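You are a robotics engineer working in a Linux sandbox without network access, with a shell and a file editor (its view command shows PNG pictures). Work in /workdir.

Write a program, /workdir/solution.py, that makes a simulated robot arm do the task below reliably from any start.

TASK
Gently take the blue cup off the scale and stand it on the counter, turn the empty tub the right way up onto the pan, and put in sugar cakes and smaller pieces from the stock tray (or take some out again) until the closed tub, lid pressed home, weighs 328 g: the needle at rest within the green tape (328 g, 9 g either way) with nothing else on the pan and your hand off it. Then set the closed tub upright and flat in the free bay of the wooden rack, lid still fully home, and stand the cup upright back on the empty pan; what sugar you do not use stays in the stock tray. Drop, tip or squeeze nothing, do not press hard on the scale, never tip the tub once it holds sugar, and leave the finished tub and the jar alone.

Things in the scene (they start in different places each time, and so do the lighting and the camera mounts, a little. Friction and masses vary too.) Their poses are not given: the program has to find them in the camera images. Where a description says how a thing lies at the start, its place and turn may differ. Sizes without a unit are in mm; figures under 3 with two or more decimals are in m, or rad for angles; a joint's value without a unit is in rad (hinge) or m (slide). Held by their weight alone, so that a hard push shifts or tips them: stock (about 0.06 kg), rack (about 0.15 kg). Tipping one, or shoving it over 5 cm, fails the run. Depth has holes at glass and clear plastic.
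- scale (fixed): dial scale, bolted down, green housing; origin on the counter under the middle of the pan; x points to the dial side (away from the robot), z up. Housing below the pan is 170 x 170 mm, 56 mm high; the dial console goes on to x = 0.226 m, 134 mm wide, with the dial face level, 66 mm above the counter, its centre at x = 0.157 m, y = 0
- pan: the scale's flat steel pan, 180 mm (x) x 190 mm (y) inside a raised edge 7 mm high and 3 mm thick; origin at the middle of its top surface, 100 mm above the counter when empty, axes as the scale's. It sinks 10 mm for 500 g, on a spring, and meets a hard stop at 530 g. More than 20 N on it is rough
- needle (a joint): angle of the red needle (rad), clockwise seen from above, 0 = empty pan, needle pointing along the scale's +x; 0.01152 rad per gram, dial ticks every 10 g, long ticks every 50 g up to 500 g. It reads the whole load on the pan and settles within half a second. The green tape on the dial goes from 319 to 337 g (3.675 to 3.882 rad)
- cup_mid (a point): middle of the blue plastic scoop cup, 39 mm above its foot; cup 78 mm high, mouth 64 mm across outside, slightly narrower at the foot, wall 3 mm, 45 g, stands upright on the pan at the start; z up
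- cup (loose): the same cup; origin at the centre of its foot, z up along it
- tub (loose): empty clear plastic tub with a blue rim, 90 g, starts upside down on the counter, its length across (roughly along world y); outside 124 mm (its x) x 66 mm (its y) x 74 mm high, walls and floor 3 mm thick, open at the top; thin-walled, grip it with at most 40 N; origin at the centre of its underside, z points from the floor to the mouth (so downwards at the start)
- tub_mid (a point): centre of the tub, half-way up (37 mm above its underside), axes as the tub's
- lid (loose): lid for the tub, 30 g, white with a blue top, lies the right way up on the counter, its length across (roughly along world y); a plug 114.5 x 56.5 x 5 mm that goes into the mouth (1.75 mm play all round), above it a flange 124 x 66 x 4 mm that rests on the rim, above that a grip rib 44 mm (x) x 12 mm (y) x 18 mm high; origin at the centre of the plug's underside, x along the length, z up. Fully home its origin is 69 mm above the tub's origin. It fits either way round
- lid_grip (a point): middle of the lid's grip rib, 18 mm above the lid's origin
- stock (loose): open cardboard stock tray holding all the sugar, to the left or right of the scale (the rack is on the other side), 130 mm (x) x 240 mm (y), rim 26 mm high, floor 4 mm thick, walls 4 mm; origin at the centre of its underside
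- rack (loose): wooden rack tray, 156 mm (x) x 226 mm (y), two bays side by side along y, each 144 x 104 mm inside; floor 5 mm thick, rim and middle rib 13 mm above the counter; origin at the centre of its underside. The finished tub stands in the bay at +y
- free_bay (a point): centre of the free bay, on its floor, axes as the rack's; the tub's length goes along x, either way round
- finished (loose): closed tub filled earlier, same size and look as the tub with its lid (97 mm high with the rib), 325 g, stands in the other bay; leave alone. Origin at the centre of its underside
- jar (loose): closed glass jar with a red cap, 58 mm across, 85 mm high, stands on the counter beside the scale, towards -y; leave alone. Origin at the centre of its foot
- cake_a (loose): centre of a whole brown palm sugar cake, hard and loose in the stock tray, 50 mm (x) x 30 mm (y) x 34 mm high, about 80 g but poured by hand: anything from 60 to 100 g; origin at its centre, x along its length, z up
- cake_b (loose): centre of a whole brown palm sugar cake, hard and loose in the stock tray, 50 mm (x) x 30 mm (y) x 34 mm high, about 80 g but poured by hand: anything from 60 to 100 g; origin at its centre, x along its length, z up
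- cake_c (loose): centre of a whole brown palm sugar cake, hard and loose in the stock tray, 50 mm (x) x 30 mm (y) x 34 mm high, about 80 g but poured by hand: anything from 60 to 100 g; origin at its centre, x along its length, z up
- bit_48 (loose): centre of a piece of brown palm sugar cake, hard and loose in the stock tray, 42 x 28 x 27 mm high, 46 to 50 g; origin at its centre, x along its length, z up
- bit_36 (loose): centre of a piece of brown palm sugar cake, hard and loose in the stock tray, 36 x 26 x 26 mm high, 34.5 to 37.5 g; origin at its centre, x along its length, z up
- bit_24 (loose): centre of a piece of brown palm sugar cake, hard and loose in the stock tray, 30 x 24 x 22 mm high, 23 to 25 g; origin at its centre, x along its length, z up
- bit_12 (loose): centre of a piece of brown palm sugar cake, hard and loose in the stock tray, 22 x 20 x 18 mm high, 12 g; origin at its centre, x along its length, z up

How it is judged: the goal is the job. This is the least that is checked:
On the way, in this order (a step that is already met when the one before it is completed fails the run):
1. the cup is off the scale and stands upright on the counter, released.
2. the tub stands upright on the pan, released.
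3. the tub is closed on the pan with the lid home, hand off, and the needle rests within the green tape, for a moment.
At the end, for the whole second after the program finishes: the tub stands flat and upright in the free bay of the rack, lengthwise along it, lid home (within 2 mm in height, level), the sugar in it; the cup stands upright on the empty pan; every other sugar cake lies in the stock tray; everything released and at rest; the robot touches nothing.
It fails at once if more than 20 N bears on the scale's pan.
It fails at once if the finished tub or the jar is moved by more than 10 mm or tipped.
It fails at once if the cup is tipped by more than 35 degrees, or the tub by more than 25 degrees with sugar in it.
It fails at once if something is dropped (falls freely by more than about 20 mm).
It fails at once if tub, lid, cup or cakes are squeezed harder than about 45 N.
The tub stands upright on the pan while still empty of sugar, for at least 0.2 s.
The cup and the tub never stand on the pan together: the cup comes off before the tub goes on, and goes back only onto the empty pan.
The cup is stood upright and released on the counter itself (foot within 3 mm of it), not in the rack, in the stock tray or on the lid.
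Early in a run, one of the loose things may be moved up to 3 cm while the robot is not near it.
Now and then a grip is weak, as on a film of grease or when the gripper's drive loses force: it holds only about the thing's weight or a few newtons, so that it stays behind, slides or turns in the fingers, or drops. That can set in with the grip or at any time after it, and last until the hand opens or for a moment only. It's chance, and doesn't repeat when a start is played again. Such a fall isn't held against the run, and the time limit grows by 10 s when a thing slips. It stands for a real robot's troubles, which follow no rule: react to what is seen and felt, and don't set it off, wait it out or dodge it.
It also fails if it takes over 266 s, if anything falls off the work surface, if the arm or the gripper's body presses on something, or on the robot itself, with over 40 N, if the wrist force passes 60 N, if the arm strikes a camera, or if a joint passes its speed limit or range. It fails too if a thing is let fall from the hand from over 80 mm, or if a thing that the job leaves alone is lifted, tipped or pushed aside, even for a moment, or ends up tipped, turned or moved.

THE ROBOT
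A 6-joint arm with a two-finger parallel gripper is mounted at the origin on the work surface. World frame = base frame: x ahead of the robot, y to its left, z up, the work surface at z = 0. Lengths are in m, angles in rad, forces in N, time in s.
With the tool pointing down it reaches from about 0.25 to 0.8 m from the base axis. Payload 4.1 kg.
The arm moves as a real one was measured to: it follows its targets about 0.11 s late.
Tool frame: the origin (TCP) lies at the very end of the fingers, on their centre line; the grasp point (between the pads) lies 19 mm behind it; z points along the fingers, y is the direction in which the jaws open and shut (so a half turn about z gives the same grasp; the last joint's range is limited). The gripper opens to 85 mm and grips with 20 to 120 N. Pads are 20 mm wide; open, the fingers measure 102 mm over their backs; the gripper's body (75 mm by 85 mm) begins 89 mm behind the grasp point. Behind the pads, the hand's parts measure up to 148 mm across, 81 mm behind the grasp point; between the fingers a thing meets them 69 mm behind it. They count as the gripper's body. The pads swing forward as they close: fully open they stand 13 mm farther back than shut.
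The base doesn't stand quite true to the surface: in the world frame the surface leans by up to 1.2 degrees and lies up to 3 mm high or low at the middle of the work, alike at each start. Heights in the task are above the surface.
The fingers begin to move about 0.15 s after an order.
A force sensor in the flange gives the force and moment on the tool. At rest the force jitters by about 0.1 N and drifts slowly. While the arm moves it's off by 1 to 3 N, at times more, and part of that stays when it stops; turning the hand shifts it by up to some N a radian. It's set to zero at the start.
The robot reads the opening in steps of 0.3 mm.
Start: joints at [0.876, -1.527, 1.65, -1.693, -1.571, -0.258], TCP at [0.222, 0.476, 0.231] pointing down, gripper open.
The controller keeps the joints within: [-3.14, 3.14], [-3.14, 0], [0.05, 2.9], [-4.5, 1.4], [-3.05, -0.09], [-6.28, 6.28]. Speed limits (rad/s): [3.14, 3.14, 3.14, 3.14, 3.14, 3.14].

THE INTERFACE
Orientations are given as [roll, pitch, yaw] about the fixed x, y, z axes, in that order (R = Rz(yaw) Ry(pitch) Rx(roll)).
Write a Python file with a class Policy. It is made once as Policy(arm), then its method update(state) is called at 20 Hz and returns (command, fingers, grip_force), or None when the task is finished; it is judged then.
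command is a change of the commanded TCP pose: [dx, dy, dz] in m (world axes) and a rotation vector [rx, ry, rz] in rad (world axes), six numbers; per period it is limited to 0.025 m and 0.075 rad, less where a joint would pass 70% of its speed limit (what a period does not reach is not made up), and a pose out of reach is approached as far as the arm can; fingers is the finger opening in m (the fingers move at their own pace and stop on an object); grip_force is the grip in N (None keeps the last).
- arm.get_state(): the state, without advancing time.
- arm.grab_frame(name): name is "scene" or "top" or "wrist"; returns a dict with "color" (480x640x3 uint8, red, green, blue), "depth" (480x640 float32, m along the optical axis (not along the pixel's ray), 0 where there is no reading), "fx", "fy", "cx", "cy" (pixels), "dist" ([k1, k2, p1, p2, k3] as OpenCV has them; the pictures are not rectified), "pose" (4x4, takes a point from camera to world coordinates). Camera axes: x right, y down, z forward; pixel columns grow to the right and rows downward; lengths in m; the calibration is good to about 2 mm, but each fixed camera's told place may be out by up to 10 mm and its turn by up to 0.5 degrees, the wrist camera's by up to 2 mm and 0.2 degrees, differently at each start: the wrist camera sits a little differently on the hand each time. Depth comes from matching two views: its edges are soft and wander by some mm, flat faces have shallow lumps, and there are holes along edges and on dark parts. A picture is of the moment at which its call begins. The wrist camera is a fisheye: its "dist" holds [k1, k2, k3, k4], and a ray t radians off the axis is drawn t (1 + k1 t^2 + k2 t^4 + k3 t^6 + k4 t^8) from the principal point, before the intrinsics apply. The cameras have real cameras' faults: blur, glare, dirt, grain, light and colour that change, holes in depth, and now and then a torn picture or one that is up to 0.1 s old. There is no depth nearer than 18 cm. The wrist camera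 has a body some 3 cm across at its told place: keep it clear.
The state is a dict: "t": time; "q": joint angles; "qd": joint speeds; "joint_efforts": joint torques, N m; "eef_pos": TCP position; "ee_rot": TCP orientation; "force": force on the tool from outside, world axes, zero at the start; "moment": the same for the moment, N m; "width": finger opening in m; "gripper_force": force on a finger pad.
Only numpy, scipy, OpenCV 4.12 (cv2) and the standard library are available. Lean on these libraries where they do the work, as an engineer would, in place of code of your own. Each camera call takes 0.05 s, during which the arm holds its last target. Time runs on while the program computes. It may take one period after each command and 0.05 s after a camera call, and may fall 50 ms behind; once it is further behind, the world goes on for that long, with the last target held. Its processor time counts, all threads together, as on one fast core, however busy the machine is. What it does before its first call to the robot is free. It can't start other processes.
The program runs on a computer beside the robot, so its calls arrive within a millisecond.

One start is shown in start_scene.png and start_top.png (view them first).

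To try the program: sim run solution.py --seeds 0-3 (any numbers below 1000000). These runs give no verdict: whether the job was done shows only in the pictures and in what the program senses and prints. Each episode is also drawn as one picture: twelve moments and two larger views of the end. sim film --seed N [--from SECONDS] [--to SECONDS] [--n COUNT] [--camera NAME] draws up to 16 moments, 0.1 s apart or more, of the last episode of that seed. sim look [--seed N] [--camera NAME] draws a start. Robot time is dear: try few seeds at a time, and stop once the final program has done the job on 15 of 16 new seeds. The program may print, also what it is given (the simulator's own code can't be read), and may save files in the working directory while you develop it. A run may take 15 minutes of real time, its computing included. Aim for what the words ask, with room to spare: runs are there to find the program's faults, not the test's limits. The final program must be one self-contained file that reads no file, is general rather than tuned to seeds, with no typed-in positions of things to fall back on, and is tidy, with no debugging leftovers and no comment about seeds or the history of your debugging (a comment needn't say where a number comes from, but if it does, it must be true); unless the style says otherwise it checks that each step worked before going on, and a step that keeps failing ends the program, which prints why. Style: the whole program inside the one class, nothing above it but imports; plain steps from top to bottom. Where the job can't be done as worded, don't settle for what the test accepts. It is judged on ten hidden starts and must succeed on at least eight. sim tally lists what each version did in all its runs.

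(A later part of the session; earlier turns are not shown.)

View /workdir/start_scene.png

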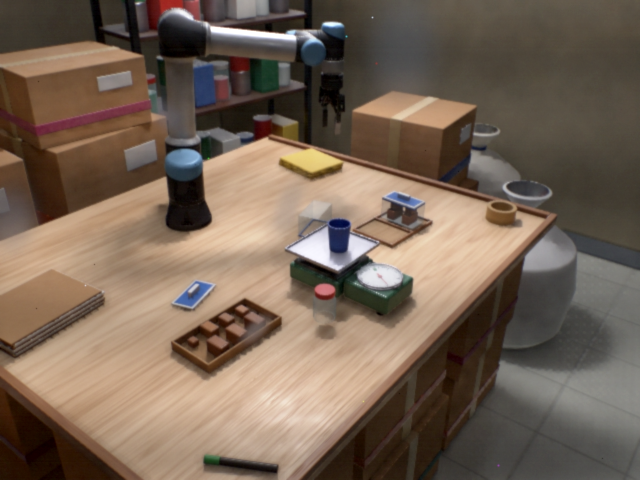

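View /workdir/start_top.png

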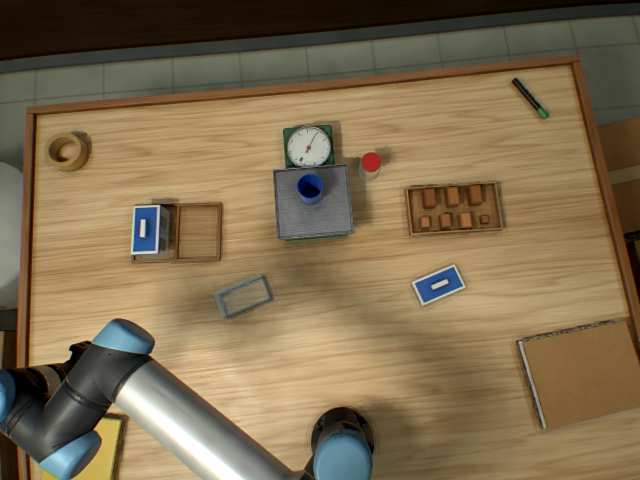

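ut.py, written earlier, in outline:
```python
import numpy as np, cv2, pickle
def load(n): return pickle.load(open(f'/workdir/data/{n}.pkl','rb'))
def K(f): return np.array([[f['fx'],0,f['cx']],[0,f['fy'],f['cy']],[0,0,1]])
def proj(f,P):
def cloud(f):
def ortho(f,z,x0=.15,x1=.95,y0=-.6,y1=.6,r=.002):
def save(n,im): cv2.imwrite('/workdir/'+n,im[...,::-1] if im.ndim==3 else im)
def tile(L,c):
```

```bash
cd /workdir; mkdir -p parts; cat > parts/1head.py <<'E'
import itertools

import cv2
import numpy as np
from scipy import ndimage
from scipy.spatial.transform import Rotation


class Policy:
    """Weighs out a tub of palm sugar, closes it and puts it in the rack.

    The steps are generators that yield one command per period. Lengths are in m, weights in g.
    Places are in the counter frame: the world frame tipped so that the counter is z = 0.
    A hand pose is [x, y, z, yaw, lean]; lean turns the hand about the line of its jaws and is
    negative with the wrist camera uppermost. A thing is a box [x, y, yaw, length, width, top].
    """

    PERIOD = 0.05
    TRIES = 4
    OPEN = 0.085
    TARGET, TAPE, LID_WEIGHT = 328.0, 9.0, 30.0
    RAD_PER_GRAM, SINK_PER_GRAM = 0.01152, 0.01 / 500
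    CUP_WIDTH, CUP_HEIGHT = 0.064, 0.078
    TUB_LENGTH, TUB_WIDTH, TUB_HEIGHT, TUB_WALL = 0.124, 0.066, 0.074, 0.003
    SUGAR = {80: (0.050, 0.030, 0.034), 48: (0.042, 0.028, 0.027), 36: (0.036, 0.026, 0.026),
             24: (0.030, 0.024, 0.022), 12: (0.022, 0.020, 0.018)}
    WORK_MIDDLE, WORK_HALF = np.array([0.5, 0.0]), np.array([0.35, 0.62])

    def __init__(self, arm):
        cv2.setNumThreads(1)
        self.arm = arm
        self.state = None
        self.pose = None                # commanded hand pose
        self.sent = None                # the same as last sent, a matrix in the world frame
        self.opening, self.grip_force = self.OPEN, 20.0
        self.held = None                # the grip on what is in the hand
        self.counter = np.eye(4)        # counter frame to world
        self.counter_sightings = []
        self.camera_shift = {name: np.zeros(3) for name in ("wrist", "top", "scene")}
        self.rays = {}
        self.things = {}
        self.clutter = None             # map of what stands on the counter at the start
        self.turning_spot = None
        self.needle_zero = None
        self.load = 45.0                # on the pan
        self.steps = self.job()

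    def update(self, state):
        self.state = state
        try:
            return next(self.steps, None)
        except RuntimeError as reason:
            print(f"Stopped at {state['t']:.0f} s: {reason}")
            return None

E
cat > parts/3motion.py <<'E'
    # ---------------------------------------------------------------- handling

    def pick(self, grasp, width, opening, force):
        """Comes in along the fingers, grips a thing of the given width and lifts it a little."""
        self.opening, self.grip_force = opening, force
        yield from self.travel(self.backed_off(grasp, 0.045), then=[self.backed_off(grasp, 0.035)])
        yield from self.fingers(opening)
        if (yield from self.feel(grasp, 0.04, 6.0)):
            raise RuntimeError("the fingers met something on the way in")
        yield from self.fingers(max(width - 0.015, 0.0))
        if abs(self.state["width"] - width) > 0.006:
            raise RuntimeError(f"the fingers closed to {1000 * self.state['width']:.0f} mm")
        self.held = {"width": self.state["width"], "opening": opening, "from": grasp}
        yield from self.move(self.raised(grasp, 0.008))
        yield from self.wait(0.2)

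    def lower(self, pose, hang, allowance):
        """Carries the held thing over a place and lowers it by feel. It hangs that far below the
        TCP and may have slid by the allowance. Returns how far above the pose it touched."""
        yield from self.travel(self.raised(pose, allowance), hang)
        on_pan = self.floor_at(pose) > 0.05
        touched = yield from self.feel(self.raised(pose, 0.002), 0.02 if on_pan else 0.012, 3.0)
        if not touched:
            end = self.raised(pose, 0.0 if on_pan else -0.004)
            touched = yield from self.feel(end, 0.01 if on_pan else 0.003, 2.0)
        if touched and on_pan:
            yield from self.move(self.raised(self.pose, 0.003))
        return self.pose[2] - pose[2]

    def release(self, opening):
        """Lets go and backs away along the fingers."""
        self.held = None
        yield from self.fingers(opening)
        yield from self.move(self.backed_off(self.pose, 0.055))

    def fingers(self, opening):
        """Orders an opening and waits until the fingers stand still."""
        self.opening = opening
        widths = []
        while abs(self.state["width"] - opening) > 0.0007 and len(widths) < 60:
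            widths.append(self.state["width"])
            if len(widths) > 8 and np.ptp(widths[-5:]) < 0.0005:
                break
            yield from self.tick()

    def best_grasp(self, grasps, opening, skip):
        """The first of the grasps with ample room for the hand, or else the roomiest."""
        boxes = [box for name, box in self.things.items() if name not in skip]
        rooms = [min(self.room(self.backed_off(grasp, back), opening, boxes) for back in (0, 0.02, 0.045))
                 for grasp in grasps]
        if max(rooms) < 0:
            raise RuntimeError("there is no room for the hand")
        return np.array(grasps[np.argmax(np.minimum(rooms, 0.008))])

    def room(self, pose, opening, boxes):
        """Least gap between the hand and the boxes; negative too with the wrist near the base."""
        tip, pad = self.tip_setback(opening), opening / 2
        outline = np.array([(0.010, pad, tip), (0.010, pad + 0.0085, tip), (0.011, pad + 0.0085, tip + 0.02),
                            (0.015, pad + 0.031, tip + 0.048), (0.02, 0.062 + 0.28 * pad, 0.1),
                            (0.038, 0.043, 0.108), (0.045, 0.045, 0.17), (0.1, 0.015, 0.172)])
        outline = np.linspace(outline[:-1], outline[1:], 5).reshape(-1, 3)
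        tool = self.matrix(pose)
        points = np.vstack([outline * (x, y, -1) for x in (-1, 0, 1) for y in (-1, 1)])
        points = self.transform(tool, points[points[:, 0] > -0.046])
        gaps = [np.maximum(self.outside(box, points), points[:, 2] - box[5]).min() for box in boxes]
        wrist = self.transform(tool, np.array([0, 0, -0.31]))
        return min(np.hypot(*wrist[:2]) - 0.26, points[:, 2].min() + 0.005, *gaps)

    def free_spot(self, near, radius, taken=()):
        """The place nearest to a given one that is within easy reach and has bare counter around."""
        grid = self.grid(self.WORK_MIDDLE, self.WORK_HALF, 0.004)
        space = ndimage.distance_transform_edt(~self.clutter) * 0.004
        for box in self.things.values():
            space = np.minimum(space, self.outside(box, grid))
        for spot in taken:
            space = np.minimum(space, np.linalg.norm(grid - spot, axis=-1) - 0.08)
        reach = np.linalg.norm(grid, axis=-1)
        space[(reach < 0.31) | (reach > 0.72) | (grid[..., 0] < 0.28)] = 0
        cost = np.linalg.norm(grid - near[:2], axis=-1) + 30 * np.maximum(radius - space, 0)
        return grid.reshape(-1, 2)[cost.argmin()]

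    # ---------------------------------------------------------------- moving

    def travel(self, goal, hang=0.0, then=()):
        """Goes up, across just above whatever lies on the way, and down."""
        way = np.linspace(self.pose[:2], goal[:2], 30)
        tops = [box[5] for box in self.things.values() if self.outside(box, way).min() < 0.085]
        height = max(max(tops, default=0.0) + hang + 0.025, goal[2], min(self.pose[2], 0.2))
        over = [np.r_[pose[:2], height, pose[3:]] for pose in (self.pose, goal)]
        yield from self.move(*over, goal, *then)

    def move(self, *poses, speed=0.45):
        """Moves smoothly through the poses, rounding the corners a little."""
        points = np.array([self.pose, *poses], float)
        legs = np.diff(points, axis=0)
        lengths = np.linalg.norm(legs[:, :3], axis=1)
        swings = np.diff(np.arctan2(points[:, 1], points[:, 0]))
        turns = np.maximum(np.hypot(legs[:, 3], legs[:, 4]), 0.9 * np.abs([swings, legs[:, 3] - swings]).max(0))
        times = np.max([1.57 * lengths / speed, np.sqrt(3.0 * lengths), 1.15 * turns, 0.8 * np.sqrt(turns)], 0)
        times += self.PERIOD
        overlaps = np.minimum(0.15, np.minimum(times[:-1], times[1:]) / 2)
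        starts = np.r_[0, np.cumsum(times[:-1] - overlaps)]
        for t in np.arange(0, starts[-1] + times[-1], self.PERIOD) + self.PERIOD:
            shares = (1 - np.cos(np.pi * np.clip((t - starts) / times, 0, 1))) / 2
            self.pose = points[0] + shares @ legs
            yield from self.tick()

    def feel(self, goal, speed, limit):
        """Moves slowly and stops where a force above the limit opposes it. True if one did."""
        forces = []
        for _ in range(5):
            yield from self.tick()
            forces.append(self.state["force"])
        at_rest = np.mean(forces[2:], axis=0)
        way = goal[:3] - self.pose[:3]
        length = np.linalg.norm(way) + 1e-9
        path = np.linspace(self.pose, goal, int(length / speed / self.PERIOD) + 2)
        for self.pose in [*path[1:], path[-1], path[-1]]:
            yield from self.tick()
            if (at_rest - self.state["force"]) @ way / length > limit:
                reached = self.transform(np.linalg.inv(self.counter), self.state["eef_pos"])
                for back in (0.1 * speed, 0.03 * speed):
                    self.pose = np.r_[reached - back * way / length, self.pose[3:]]
                    yield from self.wait(0.1)
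                return True
        return False

    def wait(self, seconds):
        for _ in range(round(seconds / self.PERIOD)):
            yield from self.tick()

    def tick(self):
        """Sends the commanded pose for one period, and watches the grip."""
        target = self.counter @ self.matrix(self.pose)
        turn = Rotation.from_matrix(target[:3, :3] @ self.sent[:3, :3].T).as_rotvec()
        command = np.r_[target[:3, 3] - self.sent[:3, 3], turn]
        self.sent = target
        yield command, self.opening, self.grip_force
        if self.held and self.state["width"] < self.held["width"] - 0.008:
            self.held = None
            raise RuntimeError("it slipped out of the fingers")

    def measured_tool(self):
        tool = np.eye(4)
        tool[:3, :3] = Rotation.from_euler("xyz", self.state["ee_rot"]).as_matrix()
        tool[:3, 3] = self.state["eef_pos"]
        return tool

E
cat > parts/5vision.py <<'E'
    # ---------------------------------------------------------------- pictures

    def look(self, place, yaw, height, hang=0.0):
        """Brings the wrist camera over a place, the TCP at least that high, and takes a picture."""
        pose = np.r_[self.offset(np.r_[place[:2], yaw], -0.08), height, yaw, 0.0]
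        pose[:2] *= max(1.0, 0.29 / np.hypot(*pose[:2]))
        while self.room(self.raised(pose, -hang), self.OPEN, self.things.values()) < 0.02:
            pose[2] += 0.01
        yield from self.travel(pose, hang)
        yield from self.wait(0.35)
        if np.abs(self.measured_tool() - self.sent).max() > 0.002:
            yield from self.wait(0.3)
            self.make_up_shortfall()
            yield from self.move(pose)
            yield from self.wait(0.35)
        return self.shoot("wrist")

    def make_up_shortfall(self):
        """Takes the pose that the arm has reached as the commanded one."""
        self.sent = self.measured_tool()
        tool = np.linalg.inv(self.counter) @ self.sent
        _, lean, yaw = Rotation.from_matrix(tool[:3, :3]).as_euler("xyz")
        if self.pose is not None:
            yaw = self.nearest(yaw, self.pose[3], 2 * np.pi)
        self.pose = np.r_[tool[:3, 3], yaw, lean]

    def shoot(self, name):
        """The median of three frames, with its points, levelled on the counter that it shows."""
        frames = [self.arm.grab_frame(name) for _ in range(3)]
        shot = dict(frames[-1])
        for key in ("color", "depth"):
            a, b, c = (frame[key] for frame in frames)
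            median = np.maximum(np.minimum(a, b), np.minimum(np.maximum(a, b), c))
            shot[key] = np.where(median > 0, median, np.maximum(np.maximum(a, b), c)).astype(np.float32)
        shot["lens"] = np.array([[shot["fx"], 0, shot["cx"]], [0, shot["fy"], shot["cy"]], [0, 0, 1]])
        if name not in self.rays:
            pixels = np.dstack(np.meshgrid(np.arange(640.0), np.arange(480.0))).reshape(-1, 1, 2)
            undistort = cv2.fisheye.undistortPoints if name == "wrist" else cv2.undistortPoints
            rays = undistort(pixels, shot["lens"], shot["dist"]).reshape(480, 640, 2)
            self.rays[name] = np.dstack([rays, np.ones((480, 640))])
        seen = shot["depth"] > 0
        local = self.rays[name][seen] * shot["depth"][seen, None]
        camera = shot["pose"].copy()
        shift = self.camera_shift[name]
        camera[:3, 3] += self.sent[:3, :3] @ shift if name == "wrist" else shift
        plane = self.fit_counter(self.transform(camera, local[::7]))
        foot = np.r_[camera[:2, 3], 1.0]
        if name == "wrist":
            self.learn_counter(plane, foot)
        shot["pose"] = np.linalg.inv(self.plane_frame(plane)) @ camera
        shot["pose"][:2, 3] = (np.linalg.inv(self.counter) @ camera)[:2, 3]
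        shot["points"] = self.transform(shot["pose"], local)
        return shot

    def fit_counter(self, points):
        """The counter's plane as z = plane @ (x, y, 1)."""
        within = (np.abs(points[:, :2] - self.WORK_MIDDLE) < self.WORK_HALF).all(1)
        points = points[within & (np.abs(points[:, 2]) < 0.04)]
        if len(points) < 200:
            raise RuntimeError("the camera does not show the counter")
        rows = np.c_[points[:, :2], np.ones(len(points))]
        plane = np.array([0, 0, np.median(points[:, 2])])
        for _ in range(7):
            misfit = np.abs(rows @ plane - points[:, 2])
            good = misfit <= 2 * np.median(misfit)
            plane = np.linalg.lstsq(rows[good], points[good, 2], rcond=None)[0]
        return plane

    def learn_counter(self, plane, foot):
        """Refits the counter frame to the heights seen below the wrist camera and, loosely, the slopes."""
        rows = np.array([foot, (0.05, 0, 0), (0, 0.05, 0)])
        self.counter_sightings.extend(np.c_[rows, rows @ plane])
        table = np.array(self.counter_sightings)
        self.counter = self.plane_frame(np.linalg.lstsq(table[:, :3], table[:, 3], rcond=None)[0])
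        self.pose = np.r_[(np.linalg.inv(self.counter) @ self.sent)[:3, 3], self.pose[3:]]

    def project(self, shot, points):
        """The pixels at which points appear."""
        local = self.transform(np.linalg.inv(shot["pose"]), points)
        across = np.hypot(local[..., 0], local[..., 1]) + 1e-9
        fisheye = len(shot["dist"]) == 4
        off_axis = np.arctan2(across, local[..., 2]) if fisheye else across / local[..., 2]
        radius = off_axis * (1 + shot["dist"][0] * off_axis ** 2 + shot["dist"][1] * off_axis ** 4)
        flat = local[..., :2] * (radius / across)[..., None]
        return (flat * (shot["fx"], shot["fy"]) + (shot["cx"], shot["cy"])).astype(np.float32)

    def sample(self, shot, image, points):
        """An image's values at a two-dimensional array of points."""
        return cv2.remap(image, self.project(shot, points), None, cv2.INTER_LINEAR)

    @staticmethod
    def blueness(shot):
        red, green, blue = cv2.split(shot["color"])
        return (blue - red) / (blue + red + 30)

    def height_map(self, shot, centre, half, cell):
        """Mean height of the points in each cell of a grid; NaN where there are none."""
        shape = 2 * np.round(np.asarray(half) / cell).astype(int) + 1
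        index = np.round((shot["points"][:, :2] - centre[:2]) / cell).astype(int) + shape // 2
        keep = ((index >= 0) & (index < shape)).all(1) & (shot["points"][:, 2] < 0.205)
        flat = np.ravel_multi_index(index[keep].T, shape)
        total, count = (cv2.GaussianBlur(np.bincount(flat, weights, shape.prod()).reshape(shape).astype(np.float32),
                                         (0, 0), max(0.6, 0.0009 / cell))
                        for weights in (shot["points"][keep, 2], None))
        return np.where(count > 0.02, total / (count + 1e-9), np.nan)

    def match_heights(self, shot, feature, parts, near, reach, yaws, cell):
        """Finds a shape in a function of the height map."""
        half = reach + self.extent(parts)
        view = feature(np.nan_to_num(self.height_map(shot, near, half, cell)))
        return self.match(view, near, cell, parts, yaws)

    def match_image(self, shot, image, parts, near, reach, yaws, cell):
        """Finds a solid shape, as the camera would see it, in an image."""
        level = np.mean(parts[0][0][:, 2])
        grid = self.grid(near, reach + self.extent(parts), cell)
        view = self.sample(shot, image, np.dstack([grid, np.full(grid.shape[:2], level)]))
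        eye = shot["pose"][:3, 3] - np.r_[near[:2], 0]
        return self.match(view, near, cell, parts, yaws,
                          lambda points: eye + (points - eye) * (eye[2] - level) / (eye[2] - points[:, 2:]))

    def match(self, view, centre, cell, parts, yaws, flatten=lambda points: points):
        """Best score and [x, y, yaw] of a shape in a plan view. The shape is a list of convex
        parts, (corners, value), painted one over the other."""
        view = cv2.GaussianBlur(view.astype(np.float32), (0, 0), 0.8)
        view[::2, ::2] += 0.02 * np.ptp(view)      # keeps blank areas from scoring
        middle = np.array(view.shape) // 2
        fits = []
        for yaw in yaws:
            turn = Rotation.from_euler("z", yaw)
            outlines = [flatten(turn.apply(corners))[:, :2] / cell for corners, _ in parts]
            low = np.maximum(np.floor(np.vstack(outlines).min(0) - 0.008 / cell), -middle)
            high = np.minimum(np.ceil(np.vstack(outlines).max(0) + 0.008 / cell), middle)
            template = np.zeros(3 * (high - low + 1).astype(int), np.float32)
            for outline, (_, value) in zip(outlines, parts):
                pixels = np.round(16 * (3 * (outline - low) + 1)).astype(np.int32)
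                cv2.fillConvexPoly(template, cv2.convexHull(pixels[:, ::-1].copy()), value, shift=4)
            template = cv2.GaussianBlur(template, (0, 0), 2.5)[1::3, 1::3].copy()
            _, score, _, corner = cv2.minMaxLoc(cv2.matchTemplate(view, template, cv2.TM_CCOEFF_NORMED))
            fits.append((score, yaw, corner, low, template))
        score, yaw, corner, low, template = max(fits, key=lambda fit: fit[0])
        warp = np.float32([[1, 0, corner[0]], [0, 1, corner[1]]])
        try:
            stop = (cv2.TERM_CRITERIA_COUNT | cv2.TERM_CRITERIA_EPS, 25, 1e-5)
            refined = cv2.findTransformECC(template, view, warp.copy(), cv2.MOTION_EUCLIDEAN, stop, None, 3)
        except cv2.error:
            refined = score, warp
        if refined[0] > score:
            score, warp = refined
        origin = (warp @ (-low[1], -low[0], 1))[::-1]
        return score, np.r_[centre[:2] + (origin - middle) * cell, yaw - np.arcsin(warp[1, 0])]

    # ---------------------------------------------------------------- geometry

    @staticmethod
    def block(length, width, heights=(0.0,), x=0.0, y=0.0):
        return np.array(list(itertools.product((x - length / 2, x + length / 2),
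                                               (y - width / 2, y + width / 2), heights)))

    @staticmethod
    def disc(diameter, height=0.0):
        angles = np.linspace(0, 2 * np.pi, 24, endpoint=False)
        return np.c_[diameter / 2 * np.cos(angles), diameter / 2 * np.sin(angles), np.full(24, height)]

    @staticmethod
    def extent(parts):
        return np.full(2, max(np.hypot(*corners[:, :2].T).max() for corners, _ in parts) + 0.01)

    @staticmethod
    def grid(centre, half, cell):
        rows, columns = np.round(np.asarray(half) / cell).astype(int)
        return np.dstack(np.mgrid[-rows:rows + 1, -columns:columns + 1]) * cell + centre[:2]

    @staticmethod
    def offset(thing, along, across=0.0):
        """A place given in a thing's own axes."""
        cos, sin = np.cos(thing[2]), np.sin(thing[2])
        return thing[:2] + np.array([cos * along - sin * across, sin * along + cos * across])

    @staticmethod
    def relative(thing, places):
        """Places in a thing's own axes."""
        cos, sin = np.cos(thing[2]), np.sin(thing[2])
        return (places[..., :2] - thing[:2]) @ np.array([[cos, -sin], [sin, cos]])

    def outside(self, box, places):
        """How far places lie outside a box's outline."""
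        return (np.abs(self.relative(box, places)) - box[3:5] / 2).max(-1)

    def pan_height(self, added=0.0):
        return 0.1 - self.SINK_PER_GRAM * (self.load + added)

    def floor_at(self, place):
        """Height of the surface on which a thing at that place rests."""
        for name, height in (("pan", self.pan_height()), ("stock", 0.004), ("rack", 0.005)):
            if self.outside(self.things[name], place) < 0:
                return height
        return 0.0

    @staticmethod
    def tip_setback(opening):
        """How far the fingertips stand behind the TCP, as the pads swing on their links."""
        return 0.0573 - np.sqrt(0.0575 ** 2 - (opening / 2 - 0.0057) ** 2)

    @staticmethod
    def nearest(angle, reference, period=np.pi):
        """The equivalent of an angle that is nearest to a reference."""
        return angle - period * np.round((angle - reference) / period)

    @staticmethod
    def raised(pose, height):
        return pose + np.array([0, 0, height, 0, 0])

    def backed_off(self, pose, distance):
        return pose - np.r_[distance * self.matrix(pose)[:3, 2], 0, 0]

    @staticmethod
    def matrix(pose):
        tool = np.eye(4)
        tool[:3, :3] = Rotation.from_euler("xyz", (np.pi, pose[4], pose[3])).as_matrix()
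        tool[:3, 3] = pose[:3]
        return tool

    @staticmethod
    def plane_frame(plane):
        frame = np.eye(4)
        frame[:3, :3] = Rotation.from_rotvec((plane[1], -plane[0], 0)).as_matrix()
        frame[2, 3] = plane[2]
        return frame

    @staticmethod
    def transform(matrix, points):
        return points @ matrix[:3, :3].T + matrix[:3, 3]
E
cat > parts/4find.py <<'E'
    # ---------------------------------------------------------------- finding things

    def find_scale(self, shot, near, reach, cell):
        parts = [(self.block(0.186, 0.196), 1)]
        score, place = self.match_heights(shot, lambda z: z > 0.088, parts, near, reach,
                                          np.arange(-0.36, 0.37, 0.06), cell)
        self.require(score > 0.6, "the scale is not to be seen")
        self.things["pan"] = np.r_[place, 0.186, 0.196, 0.107]
        self.things["dial"] = np.r_[self.offset(place, 0.157), place[2], 0.138, 0.134, 0.075]
        return place

    def find_stock(self, shot, near, reach, cell):
        parts = [(self.block(0.132, 0.242), 1), (self.block(0.118, 0.228), 0.3), (self.block(0.1, 0.18), 0.6)]
        score, place = self.match_heights(shot, lambda z: np.clip(z, 0, 0.015) * (z < 0.05), parts, near, reach,
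                                          np.arange(-0.36, 0.37, 0.06), cell)
        self.require(score > 0.4, "the stock tray is not to be seen")
        self.things["stock"] = np.r_[place, 0.13, 0.24, 0.04]

    def find_rack(self, shot, near, reach, cell):
        parts = [(self.block(0.156, 0.226), 1), (self.block(0.144, 0.104, y=-0.055), 0.4),
                 (self.block(0.144, 0.104, y=0.055), 0.3), (self.block(0.124, 0.066, y=0.055), 1)]
        score, place = self.match_heights(shot, lambda z: np.clip(z, 0, 0.013), parts, near, reach,
                                          np.arange(-0.36, 0.37, 0.06), cell)
        self.require(score > 0.4, "the rack is not to be seen")
        self.things["rack"] = np.r_[place, 0.156, 0.226, 0.013]

    def find_cup(self, shot, near, floor, reach=0.05):
        body = np.vstack([self.disc(self.CUP_WIDTH, floor + self.CUP_HEIGHT), self.disc(0.054, floor)])
        blue = np.clip(self.blueness(shot), 0.05, 0.2)
        for reach, cell in ((reach, 0.003), (0.02, 0.001)):
            score, near = self.match_image(shot, blue, [(body, 1)], near, reach, [0.0], cell)
        points = shot["points"][np.linalg.norm(shot["points"][:, :2] - near[:2], axis=1) < 0.036]
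        upright = np.sum(np.abs(points[:, 2] - floor - self.CUP_HEIGHT) < 0.008) > 10
        self.require(score > 0.6 and upright, "the cup is not to be seen standing upright")
        self.things["cup"] = np.r_[near[:2], 0.0, self.CUP_WIDTH, self.CUP_WIDTH, floor + self.CUP_HEIGHT]
        return self.things["cup"]

    def match_lid(self, shot, near, top, reach, yaws, cell):
        """Score and place of a lid's blue top at a given height."""
        parts = [(self.block(0.112, 0.054, [top]), 1), (self.block(0.044, 0.012, [top, top + 0.018]), 0)]
        return self.match_image(shot, np.maximum(self.blueness(shot), 0), parts, near, reach, yaws, cell)

    def find_lid(self, shot, near, reach=0.05):
        """Finds the lid lying on whatever is below it."""
        _, near = self.match_lid(shot, near, self.floor_at(near) + 0.009, reach, np.arange(0, np.pi, 0.13), 0.003)
        top = self.floor_at(near) + 0.009
        score, place = self.match_lid(shot, near, top, 0.01, [near[2]], 0.001)
        self.require(score > 0.7, "the lid is not to be seen")
        self.things["lid"] = np.r_[place, self.TUB_LENGTH, self.TUB_WIDTH, top + 0.018]
        return self.things["lid"]

    def find_tub(self, shot, near, reach):
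        """Finds the empty tub, on any of its faces, by the hole it leaves in the depth.
        Returns its box and the direction of its mouth in the box's axes."""
        hole = (shot["depth"] == 0).astype(np.float32)
        floor = self.floor_at(near)
        length, width, height = self.TUB_LENGTH, self.TUB_WIDTH, self.TUB_HEIGHT
        fits = []
        for size in ((length, width, height), (height, width, length), (length, height, width)):
            parts = [(self.block(*size[:2], [floor, floor + size[2]]), 1)]
            _, place = self.match_image(shot, hole, parts, near, reach, np.arange(0, np.pi, 0.13), 0.003)
            for cell in (0.002, 0.001):
                score, place = self.match_image(shot, hole, parts, place, 0.03, [place[2]], cell)
            fits.append((score, place, np.array(size)))
        score, place, size = max(fits, key=lambda fit: fit[0])
        self.require(score > 0.6, "the tub is not to be seen")
        self.things["tub"] = np.r_[place, size[:2], floor + size[2]]
        axis = (size == height).astype(float)
        u, v = np.diag(size - self.TUB_WALL)[axis == 0] / 2
        corners = np.array([u + v, u - v, -u - v, v - u])
        rim = np.linspace(corners, np.roll(corners, 1, 0), 20)
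        turn = Rotation.from_euler("z", place[2]).as_matrix()
        middle = np.r_[place[:2], floor + size[2] / 2]
        lines = cv2.dilate(cv2.morphologyEx(self.blueness(shot), cv2.MORPH_TOPHAT, np.ones((7, 7))), None)
        mouth = max((axis, -axis), key=lambda way: self.sample(
            shot, lines, (rim + way * (height / 2 - 0.002)) @ turn.T + middle).mean())
        return self.things["tub"], mouth

    def find_rim(self, shot):
        """Finds the open tub on the pan, precisely, by its blue rim."""
        tub, top = self.things["tub"], self.pan_height() + self.TUB_HEIGHT
        length, width, wall = self.TUB_LENGTH, self.TUB_WIDTH, self.TUB_WALL
        band = [top - 0.004, top]
        parts = [(self.block(length, wall, band, y=side * (width - wall) / 2), 1) for side in (-1, 1)]
        parts += [(self.block(wall, width, band, x=side * (length - wall) / 2), 1) for side in (-1, 1)]
        lines = cv2.morphologyEx(self.blueness(shot), cv2.MORPH_TOPHAT, np.ones((9, 9)))
        _, place = self.match_image(shot, lines, parts, tub, 0.03, tub[2] + np.arange(-0.3, 0.31, 0.06), 0.002)
        score, place = self.match_image(shot, lines, parts, place, 0.005, [place[2]], 0.0007)
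        self.require(score > 0.4, "the tub's rim is not to be seen on the pan")
        self.things["tub"] = np.r_[place[:2], self.nearest(place[2], np.pi / 2), length, width, top]
        return self.things["tub"]

    def read_needle(self, shot):
        """Score and direction of the needle in one picture."""
        red, green, _ = cv2.split(shot["color"])
        lines = cv2.morphologyEx(0.7 * red - green, cv2.MORPH_TOPHAT, np.ones((9, 9)))
        dial = self.things["dial"]
        face = np.zeros(lines.shape, np.float32)
        outline = self.project(shot, self.disc(0.098, 0.068) + np.r_[dial[:2], 0])
        cv2.fillConvexPoly(face, np.round(outline).astype(np.int32), 1)
        parts = [(self.block(0.05, 0.003, [0.068], x=0.025), 0.7), (self.block(0.016, 0.005, [0.068], x=-0.008), 1),
                 (self.disc(0.012, 0.068), 1)]
        _, place = self.match_image(shot, lines * face, parts, dial, 0.006, np.arange(0, 2 * np.pi, 0.07), 0.002)
        score, place = self.match_image(shot, lines * face, parts, place, 0.003, [place[2]], 0.001)
        return score if np.linalg.norm(place[:2] - dial[:2]) < 0.01 else 0.0, place[2]

    def weigh(self, wrist_shot=None):
        """Reads the load on the pan from every camera that shows the needle."""
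        shots = [self.shoot("top"), self.shoot("scene")] + ([wrist_shot] if wrist_shot else [])
        readings = [self.read_needle(shot) for shot in shots]
        if max(readings)[0] < 0.75:
            readings.append(self.read_needle((yield from self.look(self.things["dial"], 0.0, 0.14))))
        scores, angles = np.array(readings).T
        self.require(scores.max() > 0.55, "the needle is not to be seen")
        angles = self.nearest(angles, angles[scores.argmax()], 2 * np.pi)
        agreed = (scores > 0.55) & (np.abs(angles - angles[scores.argmax()]) < 0.06)
        angle = np.average(angles, weights=agreed / (1.02 - scores) ** 2)
        self.load = self.nearest(self.things["pan"][2] - angle, 3.0, 2 * np.pi) / self.RAD_PER_GRAM
        return self.load

E
cat > parts/2job.py <<'E'
    # ---------------------------------------------------------------- the job

    def job(self):
        self.make_up_shortfall()
        yield from self.attempt("survey the counter", self.survey)
        yield from self.attempt("calibrate the wrist camera", self.calibrate)
        yield from self.attempt("take the cup off the scale", self.cup_off)
        yield from self.attempt("stand the tub on the pan", self.tub_on)
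        yield from self.rest()

    def attempt(self, name, step):
        """Runs a step; if it fails, frees the hand and starts the step afresh."""
        for _ in range(self.TRIES):
            try:
                yield from self.free_hand()
                return (yield from step())
            except RuntimeError as reason:
                print(f"{self.state['t']:.0f} s: trying to {name}: {reason}")
                self.failed = True
        raise RuntimeError(f"could not {name} in {self.TRIES} tries")

    def free_hand(self):
        """After a failure, puts back what is still in the hand and backs away."""
        if self.held:
            yield from self.lower(self.held["from"], 0.06, 0.02)
        if getattr(self, "failed", False):
            yield from self.release(min(self.state["width"] + 0.025, self.OPEN))
        self.failed = False

    @staticmethod
    def require(condition, complaint):
        if not condition:
            raise RuntimeError(complaint)

    def survey(self):
        """Finds everything roughly with the top camera."""
        yield from self.wait(0.1)
        shot = self.shoot("top")
        heights = self.height_map(shot, self.WORK_MIDDLE, self.WORK_HALF, 0.004)
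        self.clutter = ndimage.binary_opening(heights > 0.007, np.ones((2, 2)))
        scale = self.find_scale(shot, self.WORK_MIDDLE, self.WORK_HALF - 0.1, 0.004)
        self.things["cup"] = np.r_[scale, 0.17, 0.18, 0.18]
        grid = self.grid(self.WORK_MIDDLE, self.WORK_HALF, 0.004)

        def search(name, view, length, width, top, yaws=np.arange(0, np.pi, 0.13)):
            unclaimed = np.min([self.outside(box, grid) for box in self.things.values()], 0) > 0.004
            score, place = self.match(view * unclaimed, self.WORK_MIDDLE, 0.004,
                                      [(self.block(length + 0.02, width + 0.02), 0), (self.block(length, width), 1)], yaws)
            self.require(score > 0.5, f"the {name} is not to be seen")
            self.things[name] = np.r_[place, length, width, top]
            return place

        finished = search("finished tub", np.abs(heights - 0.088) < 0.018, 0.124, 0.066, 0.102)
        self.find_rack(shot, finished - (0, 0.055, 0), 0.02, 0.004)
        other_side = np.sign(scale[1] - finished[1])
        self.find_stock(shot, self.offset(scale, 0, other_side * 0.4), 0.15, 0.004)
        search("jar", np.abs(heights - 0.085) < 0.015, 0.055, 0.055, 0.085, [0.0])
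        level = np.dstack([grid, np.full(heights.shape, 0.009)])
        blue = self.sample(shot, np.maximum(self.blueness(shot), 0), level)
        search("lid", blue * (heights < 0.04), 0.118, 0.06, 0.027)
        holes = self.sample(shot, (shot["depth"] == 0).astype(np.float32), level + (0, 0, 0.028))
        search("tub", holes, 0.132, 0.074, self.TUB_HEIGHT)

    def calibrate(self):
        """Finds how the wrist camera sits on the hand, from the lid seen both ways round and a
        touch on the counter."""
        lid = self.things["lid"]
        yaw = self.nearest(lid[2], np.pi / 2)
        first = self.find_lid((yield from self.look(lid, yaw, 0.13)), lid)
        second = self.find_lid((yield from self.look(first, yaw - np.pi, 0.13)), first)
        shift = self.sent[:3, :3].T @ np.r_[(first - second)[:2] / 2, 0]
        self.require(np.linalg.norm(shift) < 0.004, "the lid moved between the two pictures")
        self.camera_shift["wrist"] += shift
        self.opening = 0.0
        self.turning_spot = self.free_spot(self.offset(self.things["pan"], -0.25), 0.11)
        touch = np.r_[self.turning_spot, 0.0, 0.0, 0.0]
        yield from self.look(self.offset(touch, 0.08), 0.0, 0.13)
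        yield from self.travel(self.raised(touch, 0.004))
        self.require((yield from self.feel(self.raised(touch, -0.004), 0.003, 2.5)), "the counter is not felt")
        error = self.pose[2]
        self.camera_shift["wrist"][2] -= error
        for sighting in self.counter_sightings:
            sighting[3] += sighting[2] * error
        yield from self.move(self.raised(touch, 0.02))
        self.opening = self.OPEN
        pan = self.things["pan"]
        shot = yield from self.look(pan, 0.0, 0.21)
        seen = {name: self.find_scale(self.shoot(name), pan, 0.04, 0.003) for name in ("top", "scene")}
        scale = self.find_scale(shot, pan, 0.03, 0.0015)
        for name, place in seen.items():
            self.camera_shift[name][:2] += (scale - place)[:2]
        for name in ("finished tub", "rack", "stock", "jar", "tub"):
            self.things[name][:2] += (scale - seen["top"])[:2]

    def cup_off(self):
        yield from self.move_cup(self.free_spot(self.things["pan"], 0.1, [self.turning_spot]))
        self.require(abs((yield from self.weigh())) < 10, "the pan is not empty")

    def move_cup(self, place):
        """Stands the cup at a place, and looks that it does stand there."""
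        cup = self.things["cup"]
        cup = self.find_cup((yield from self.look(cup, 0.0, cup[5] + 0.03)), cup, self.floor_at(cup), 0.08)
        grasps = [np.r_[cup[:2], cup[5] - 0.035, yaw, 0.0] for yaw in (0.0, 0.5, -0.5, 1.0, -1.0, 1.5)]
        yield from self.pick(self.best_grasp(grasps, self.OPEN, ["cup"]), self.CUP_WIDTH, self.OPEN, 25)
        floor = self.floor_at(place)
        hang = self.CUP_HEIGHT - 0.035
        self.things["cup"] = np.r_[place, cup[2:5], 0.0]
        yield from self.lower(np.r_[place, floor + hang - 0.001 * (floor > 0), self.pose[3:]], hang, 0.02)
        self.things["cup"][5] = floor + self.CUP_HEIGHT
        yield from self.release(self.OPEN)
        self.find_cup((yield from self.look(place, self.pose[3], floor + 0.11)), place, floor)

    def tub_on(self):
        """Turns the tub by quarter turns, setting it down between them, until it stands on the pan."""
        for _ in range(6):
            tub = self.things["tub"]
            on_pan = self.floor_at(tub) > 0.05
            yaw = 0.0 if on_pan else self.nearest(tub[2], np.clip(self.pose[3], -1.5, 1.5))
            shot = yield from self.look(tub, yaw, tub[5] + 0.04)
            tub, mouth = self.find_tub(shot, tub, 0.06)
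            if on_pan and mouth[2] > 0:
                self.require((yield from self.weigh(shot)) > 60, "the tub does not rest on the pan")
                self.find_rim(shot)
                return
            yield from self.turn_tub(tub, mouth)
        raise RuntimeError("the tub will not stay the right way up")

    def turn_tub(self, tub, mouth):
        """Grips the tub with the hand leaning one way and sets it down leaning the other way, so
        that the face behind the hand comes up. Without room to lean, only carries it into the open."""
        floor, lean = self.floor_at(tub), np.pi / 4
        length, width, height = tub[3], tub[4], tub[5] - floor
        if mouth[0]:
            yaw = self.nearest(tub[2] + np.pi * (mouth[0] > 0), 0.0, 2 * np.pi)
            grasps = [np.r_[self.offset(tub, mouth[0] * 0.014), floor + 0.06, yaw, -lean]]
        else:
            yaw = self.nearest(tub[2], self.pose[3])
            grasps = [np.r_[tub[:2], tub[5] - 0.023, way, -lean]
                      for way in (yaw, yaw - np.copysign(np.pi, yaw)) if mouth[2] <= 0]
        grasps += [np.r_[self.offset(tub, along), tub[5] - 0.03, yaw, 0.0] for along in (0, 0.02, -0.02, 0.04, -0.04)]
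        grasp = self.best_grasp(grasps, self.OPEN, ["tub"])
        yield from self.pick(grasp, width, self.OPEN, 30)
        along, up = self.relative(np.r_[tub[:2], grasp[3]], grasp)[0], grasp[2] - floor - height / 2
        if grasp[4]:
            along, up, length, height = up, -along, height, length
        pan = self.things["pan"]
        if mouth[2] > 0 or (mouth[0] and grasp[4]):
            place, floor = np.r_[pan[:2], pan[2] + np.copysign(np.pi / 2, grasp[3])], 0.1 - 0.0025
        else:
            place, floor = np.r_[self.turning_spot, np.copysign(np.pi / 2, grasp[3])], 0.0
        self.things["tub"] = np.r_[place, length, width, 0.0]
        yield from self.lower(np.r_[self.offset(place, along), floor + height / 2 + up, place[2], -grasp[4]], 0.08, 0.015)
        self.things["tub"][5] = floor + height
        yield from self.release(self.OPEN)

E
cat > devtail.py <<'E'

_Base = Policy
class Policy(_Base):
    def __init__(s, arm):
        super().__init__(arm); s.log=[]; s.tag=None; s.trace=[]; s.n=0
        np.set_printoptions(precision=4,suppress=True,linewidth=200)
    def P(s,*a): print('%.1f'%s.state['t'],*a)
    def update(s, st):
        r=super().update(st)
        if s.tag:
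            s.tf.write(' '.join('%.4f'%v for v in [st['t'],*s.pose,*st['force'],st['width'],st['gripper_force'],s.opening,*st['eef_pos'],*st['moment']])+'\n'); s.tf.flush()
        if r is None: s.P('END')
        return r
    def shoot(s,name):
        import os
        sh=super().shoot(name)
        if s.tag is None:
            s.tag='/workdir/data/r%d'%int(sh['pose'][0,3]*1e3*0+abs(s.arm.grab_frame('top')['pose'][0,3])*1e6); os.makedirs(s.tag,exist_ok=True); print('TAG',s.tag); s.tf=open(s.tag+'/trace.txt','w')
        import pickle
        d={k:v for k,v in sh.items() if k!='points'}; d['color']=d['color'].astype('u1'); d['things']={k:v.copy() for k,v in s.things.items()}; d['load']=s.load; d['hand']=s.pose; d['name']=name
        pickle.dump(d,open('%s/%05.1f_%s.pkl'%(s.tag,s.state['t'],name),'wb'))
        return sh
    def match(s,*a,**k):
        r=super().match(*a,**k); s.sc=r[0]; return r
def _wrap(n,gen):
    f=getattr(_Base,n,None)
    if f is None: return
    def g(s,*a,**k):
        r=yield from f(s,*a,**k); s.P(n,'->',r,'pose',s.pose,'w %.4f gf %.1f'%(s.state['width'],s.state['gripper_force']), s.camera_shift if n.startswith('calib') else ''); return r
    def h(s,*a,**k):
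        r=f(s,*a,**k); s.P(n,'%.2f'%s.sc,r if n!='read_needle' else '%.2f %.1f'%(r[0],s.nearest(s.things['pan'][2]-r[1],3,2*np.pi)/.01152)); return r
    setattr(Policy,n,g if gen else h)
for _n in 'pick lower weigh calibrate'.split(): _wrap(_n,1)
for _n in 'find_scale find_stock find_rack find_cup find_lid find_tub find_rim read_needle'.split(): _wrap(_n,0)
E
cat > exp1.py <<'E'
def rest(s):
    side=1
    for d in (.012,.022,.03,.038,.046,.054):
        tub=s.things['tub'].copy(); s.opening=.03
        p=np.r_[tub[:2],tub[5]-d,tub[2]-np.pi/2,0]
        yield from s.travel(s.raised(p,d+.005)); yield from s.fingers(.03)
        t=yield from s.feel(p,.025,3)
        go=.059-.015-np.interp(d,[.02,.048],[.0085,.031])+.012
        q=p.copy(); q[:2]=s.offset(tub,side*go)
        t2=yield from s.feel(q,.015,4); went=s.relative(tub,s.pose)[0]; F=s.state['force']
        yield from s.move(p)
        sh=yield from s.look(tub,0,.2); new=s.find_rim(sh)
        m=s.relative(tub,new)
        s.P('DEPTH',d,t,t2,went,m,'thick',.059-s.state['width']/2-abs(went)+abs(m[0]),F-s.state['force'])
        side=-side
    for dx,yaw in ((0,0),(-.05,0),(.05,0),(0,1.57),(0,-1.57)):
        sh=yield from s.look(s.things['tub']+[dx,0,0,0,0,0],yaw,.21); s.find_rim(sh); s.read_needle(sh)
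    s.opening=.085
    yield from s.look(s.things['stock'],0,.08)
Policy.rest=rest
E
cat > mk.sh <<'E'
cat parts/*.py > solution.py; cat solution.py devtail.py $1 > dev.py
E
cat > go.sh <<'E'
# usage: go.sh seeds...
mkdir -p logs
one(){ s=$1; sim run dev.py --seeds $s > logs/$s.log 2>&1; t=$(grep -o '/workdir/data/r[0-9]*' logs/$s.log|head -1); rm -rf data/seed$s; [ -n "$t" ] && mv $t data/seed$s; }
for s in "$@"; do one $s; done
E
cat >> ut.py <<'E'
import glob
def shot(seed,pat):
    f=pickle.load(open(sorted(glob.glob(f'/workdir/data/seed{seed}/{pat}*.pkl'))[-1],'rb')) if seed is not None else pickle.load(open(pat,'rb'))
    P=cloud(f);f['points']=P[f['depth']>0];f['color']=f['color'].astype('f4');return f
def pol(f):
    from solution import Policy
    p=Policy(None);p.things=f['things'];p.load=f['load'];p.pose=f['hand'];return p
def crop(f,k=2): return cv2.resize(f['color'][90:330,200:440].astype('u1'),None,fx=k,fy=k,interpolation=cv2.INTER_CUBIC)
def dcrop(f,a=0,b=.2,k=2): return cv2.resize(hm(cloud(f)[...,2],a,b)[90:330,200:440],None,fx=k,fy=k,interpolation=0)
E
sh mk.sh exp1.py; cat > t.py <<'E'
from ut import *
from solution import Policy
import time
class A:
    def __init__(s,d): s.d=d
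    def grab_frame(s,n): return s.d[n]
L=[]
for n in ['s%d'%i for i in range(1,8)]+['e9','e11']:
    d=load(n);p=Policy(A(d));p.wait=lambda t:iter(())
    t=time.process_time();list(p.survey());print(time.process_time()-t)
    sh=p.shoot('top');im=ortho(sh,0.02).clip(0,255).astype('u1')
    px=lambda q:(int((.6-q[1])/.002),int((.95-q[0])/.002))
    for b in p.things.values():
        cv2.polylines(im,[np.array([px(p.offset(b,i*b[3]/2,j*b[4]/2)) for i,j in((1,1),(1,-1),(-1,-1),(-1,1))])],True,(255,0,255))
    ts=p.free_spot(p.offset(p.things["pan"], -0.25), 0.11);cv2.circle(im,px(ts),20,(0,0,0));cv2.circle(im,px(p.free_spot(p.things['pan'],.1,[ts])),16,(0,0,255))
    r=p.read_needle(sh);print(r[0],p.nearest(p.things['pan'][2]-r[1],3,2*np.pi)/.01152)
    L.append(im)
save('a.png',tile(L,3))
E
python3 t.py
```

View /workdir/a.png

```text
0.640572295
0.940867239566657 44.753715950800725
0.598907772
0.9391800221082564 46.98817423365416
0.5916324259999999
0.9455699573776655 45.07036228549487
0.6581794370000003
0.9337555436391255 45.5910648816731
0.5904403120000001
0.9387030718564154 44.8121792983639
0.582164701
0.9325961004878436 45.499588355071914
0.5914127420000002
0.9220064278537777 45.46378616626872
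0.6195801309999993
0.8709236979484558 48.25689649612054
0.619853612
0.6251249050338175 323.91414554965974
```

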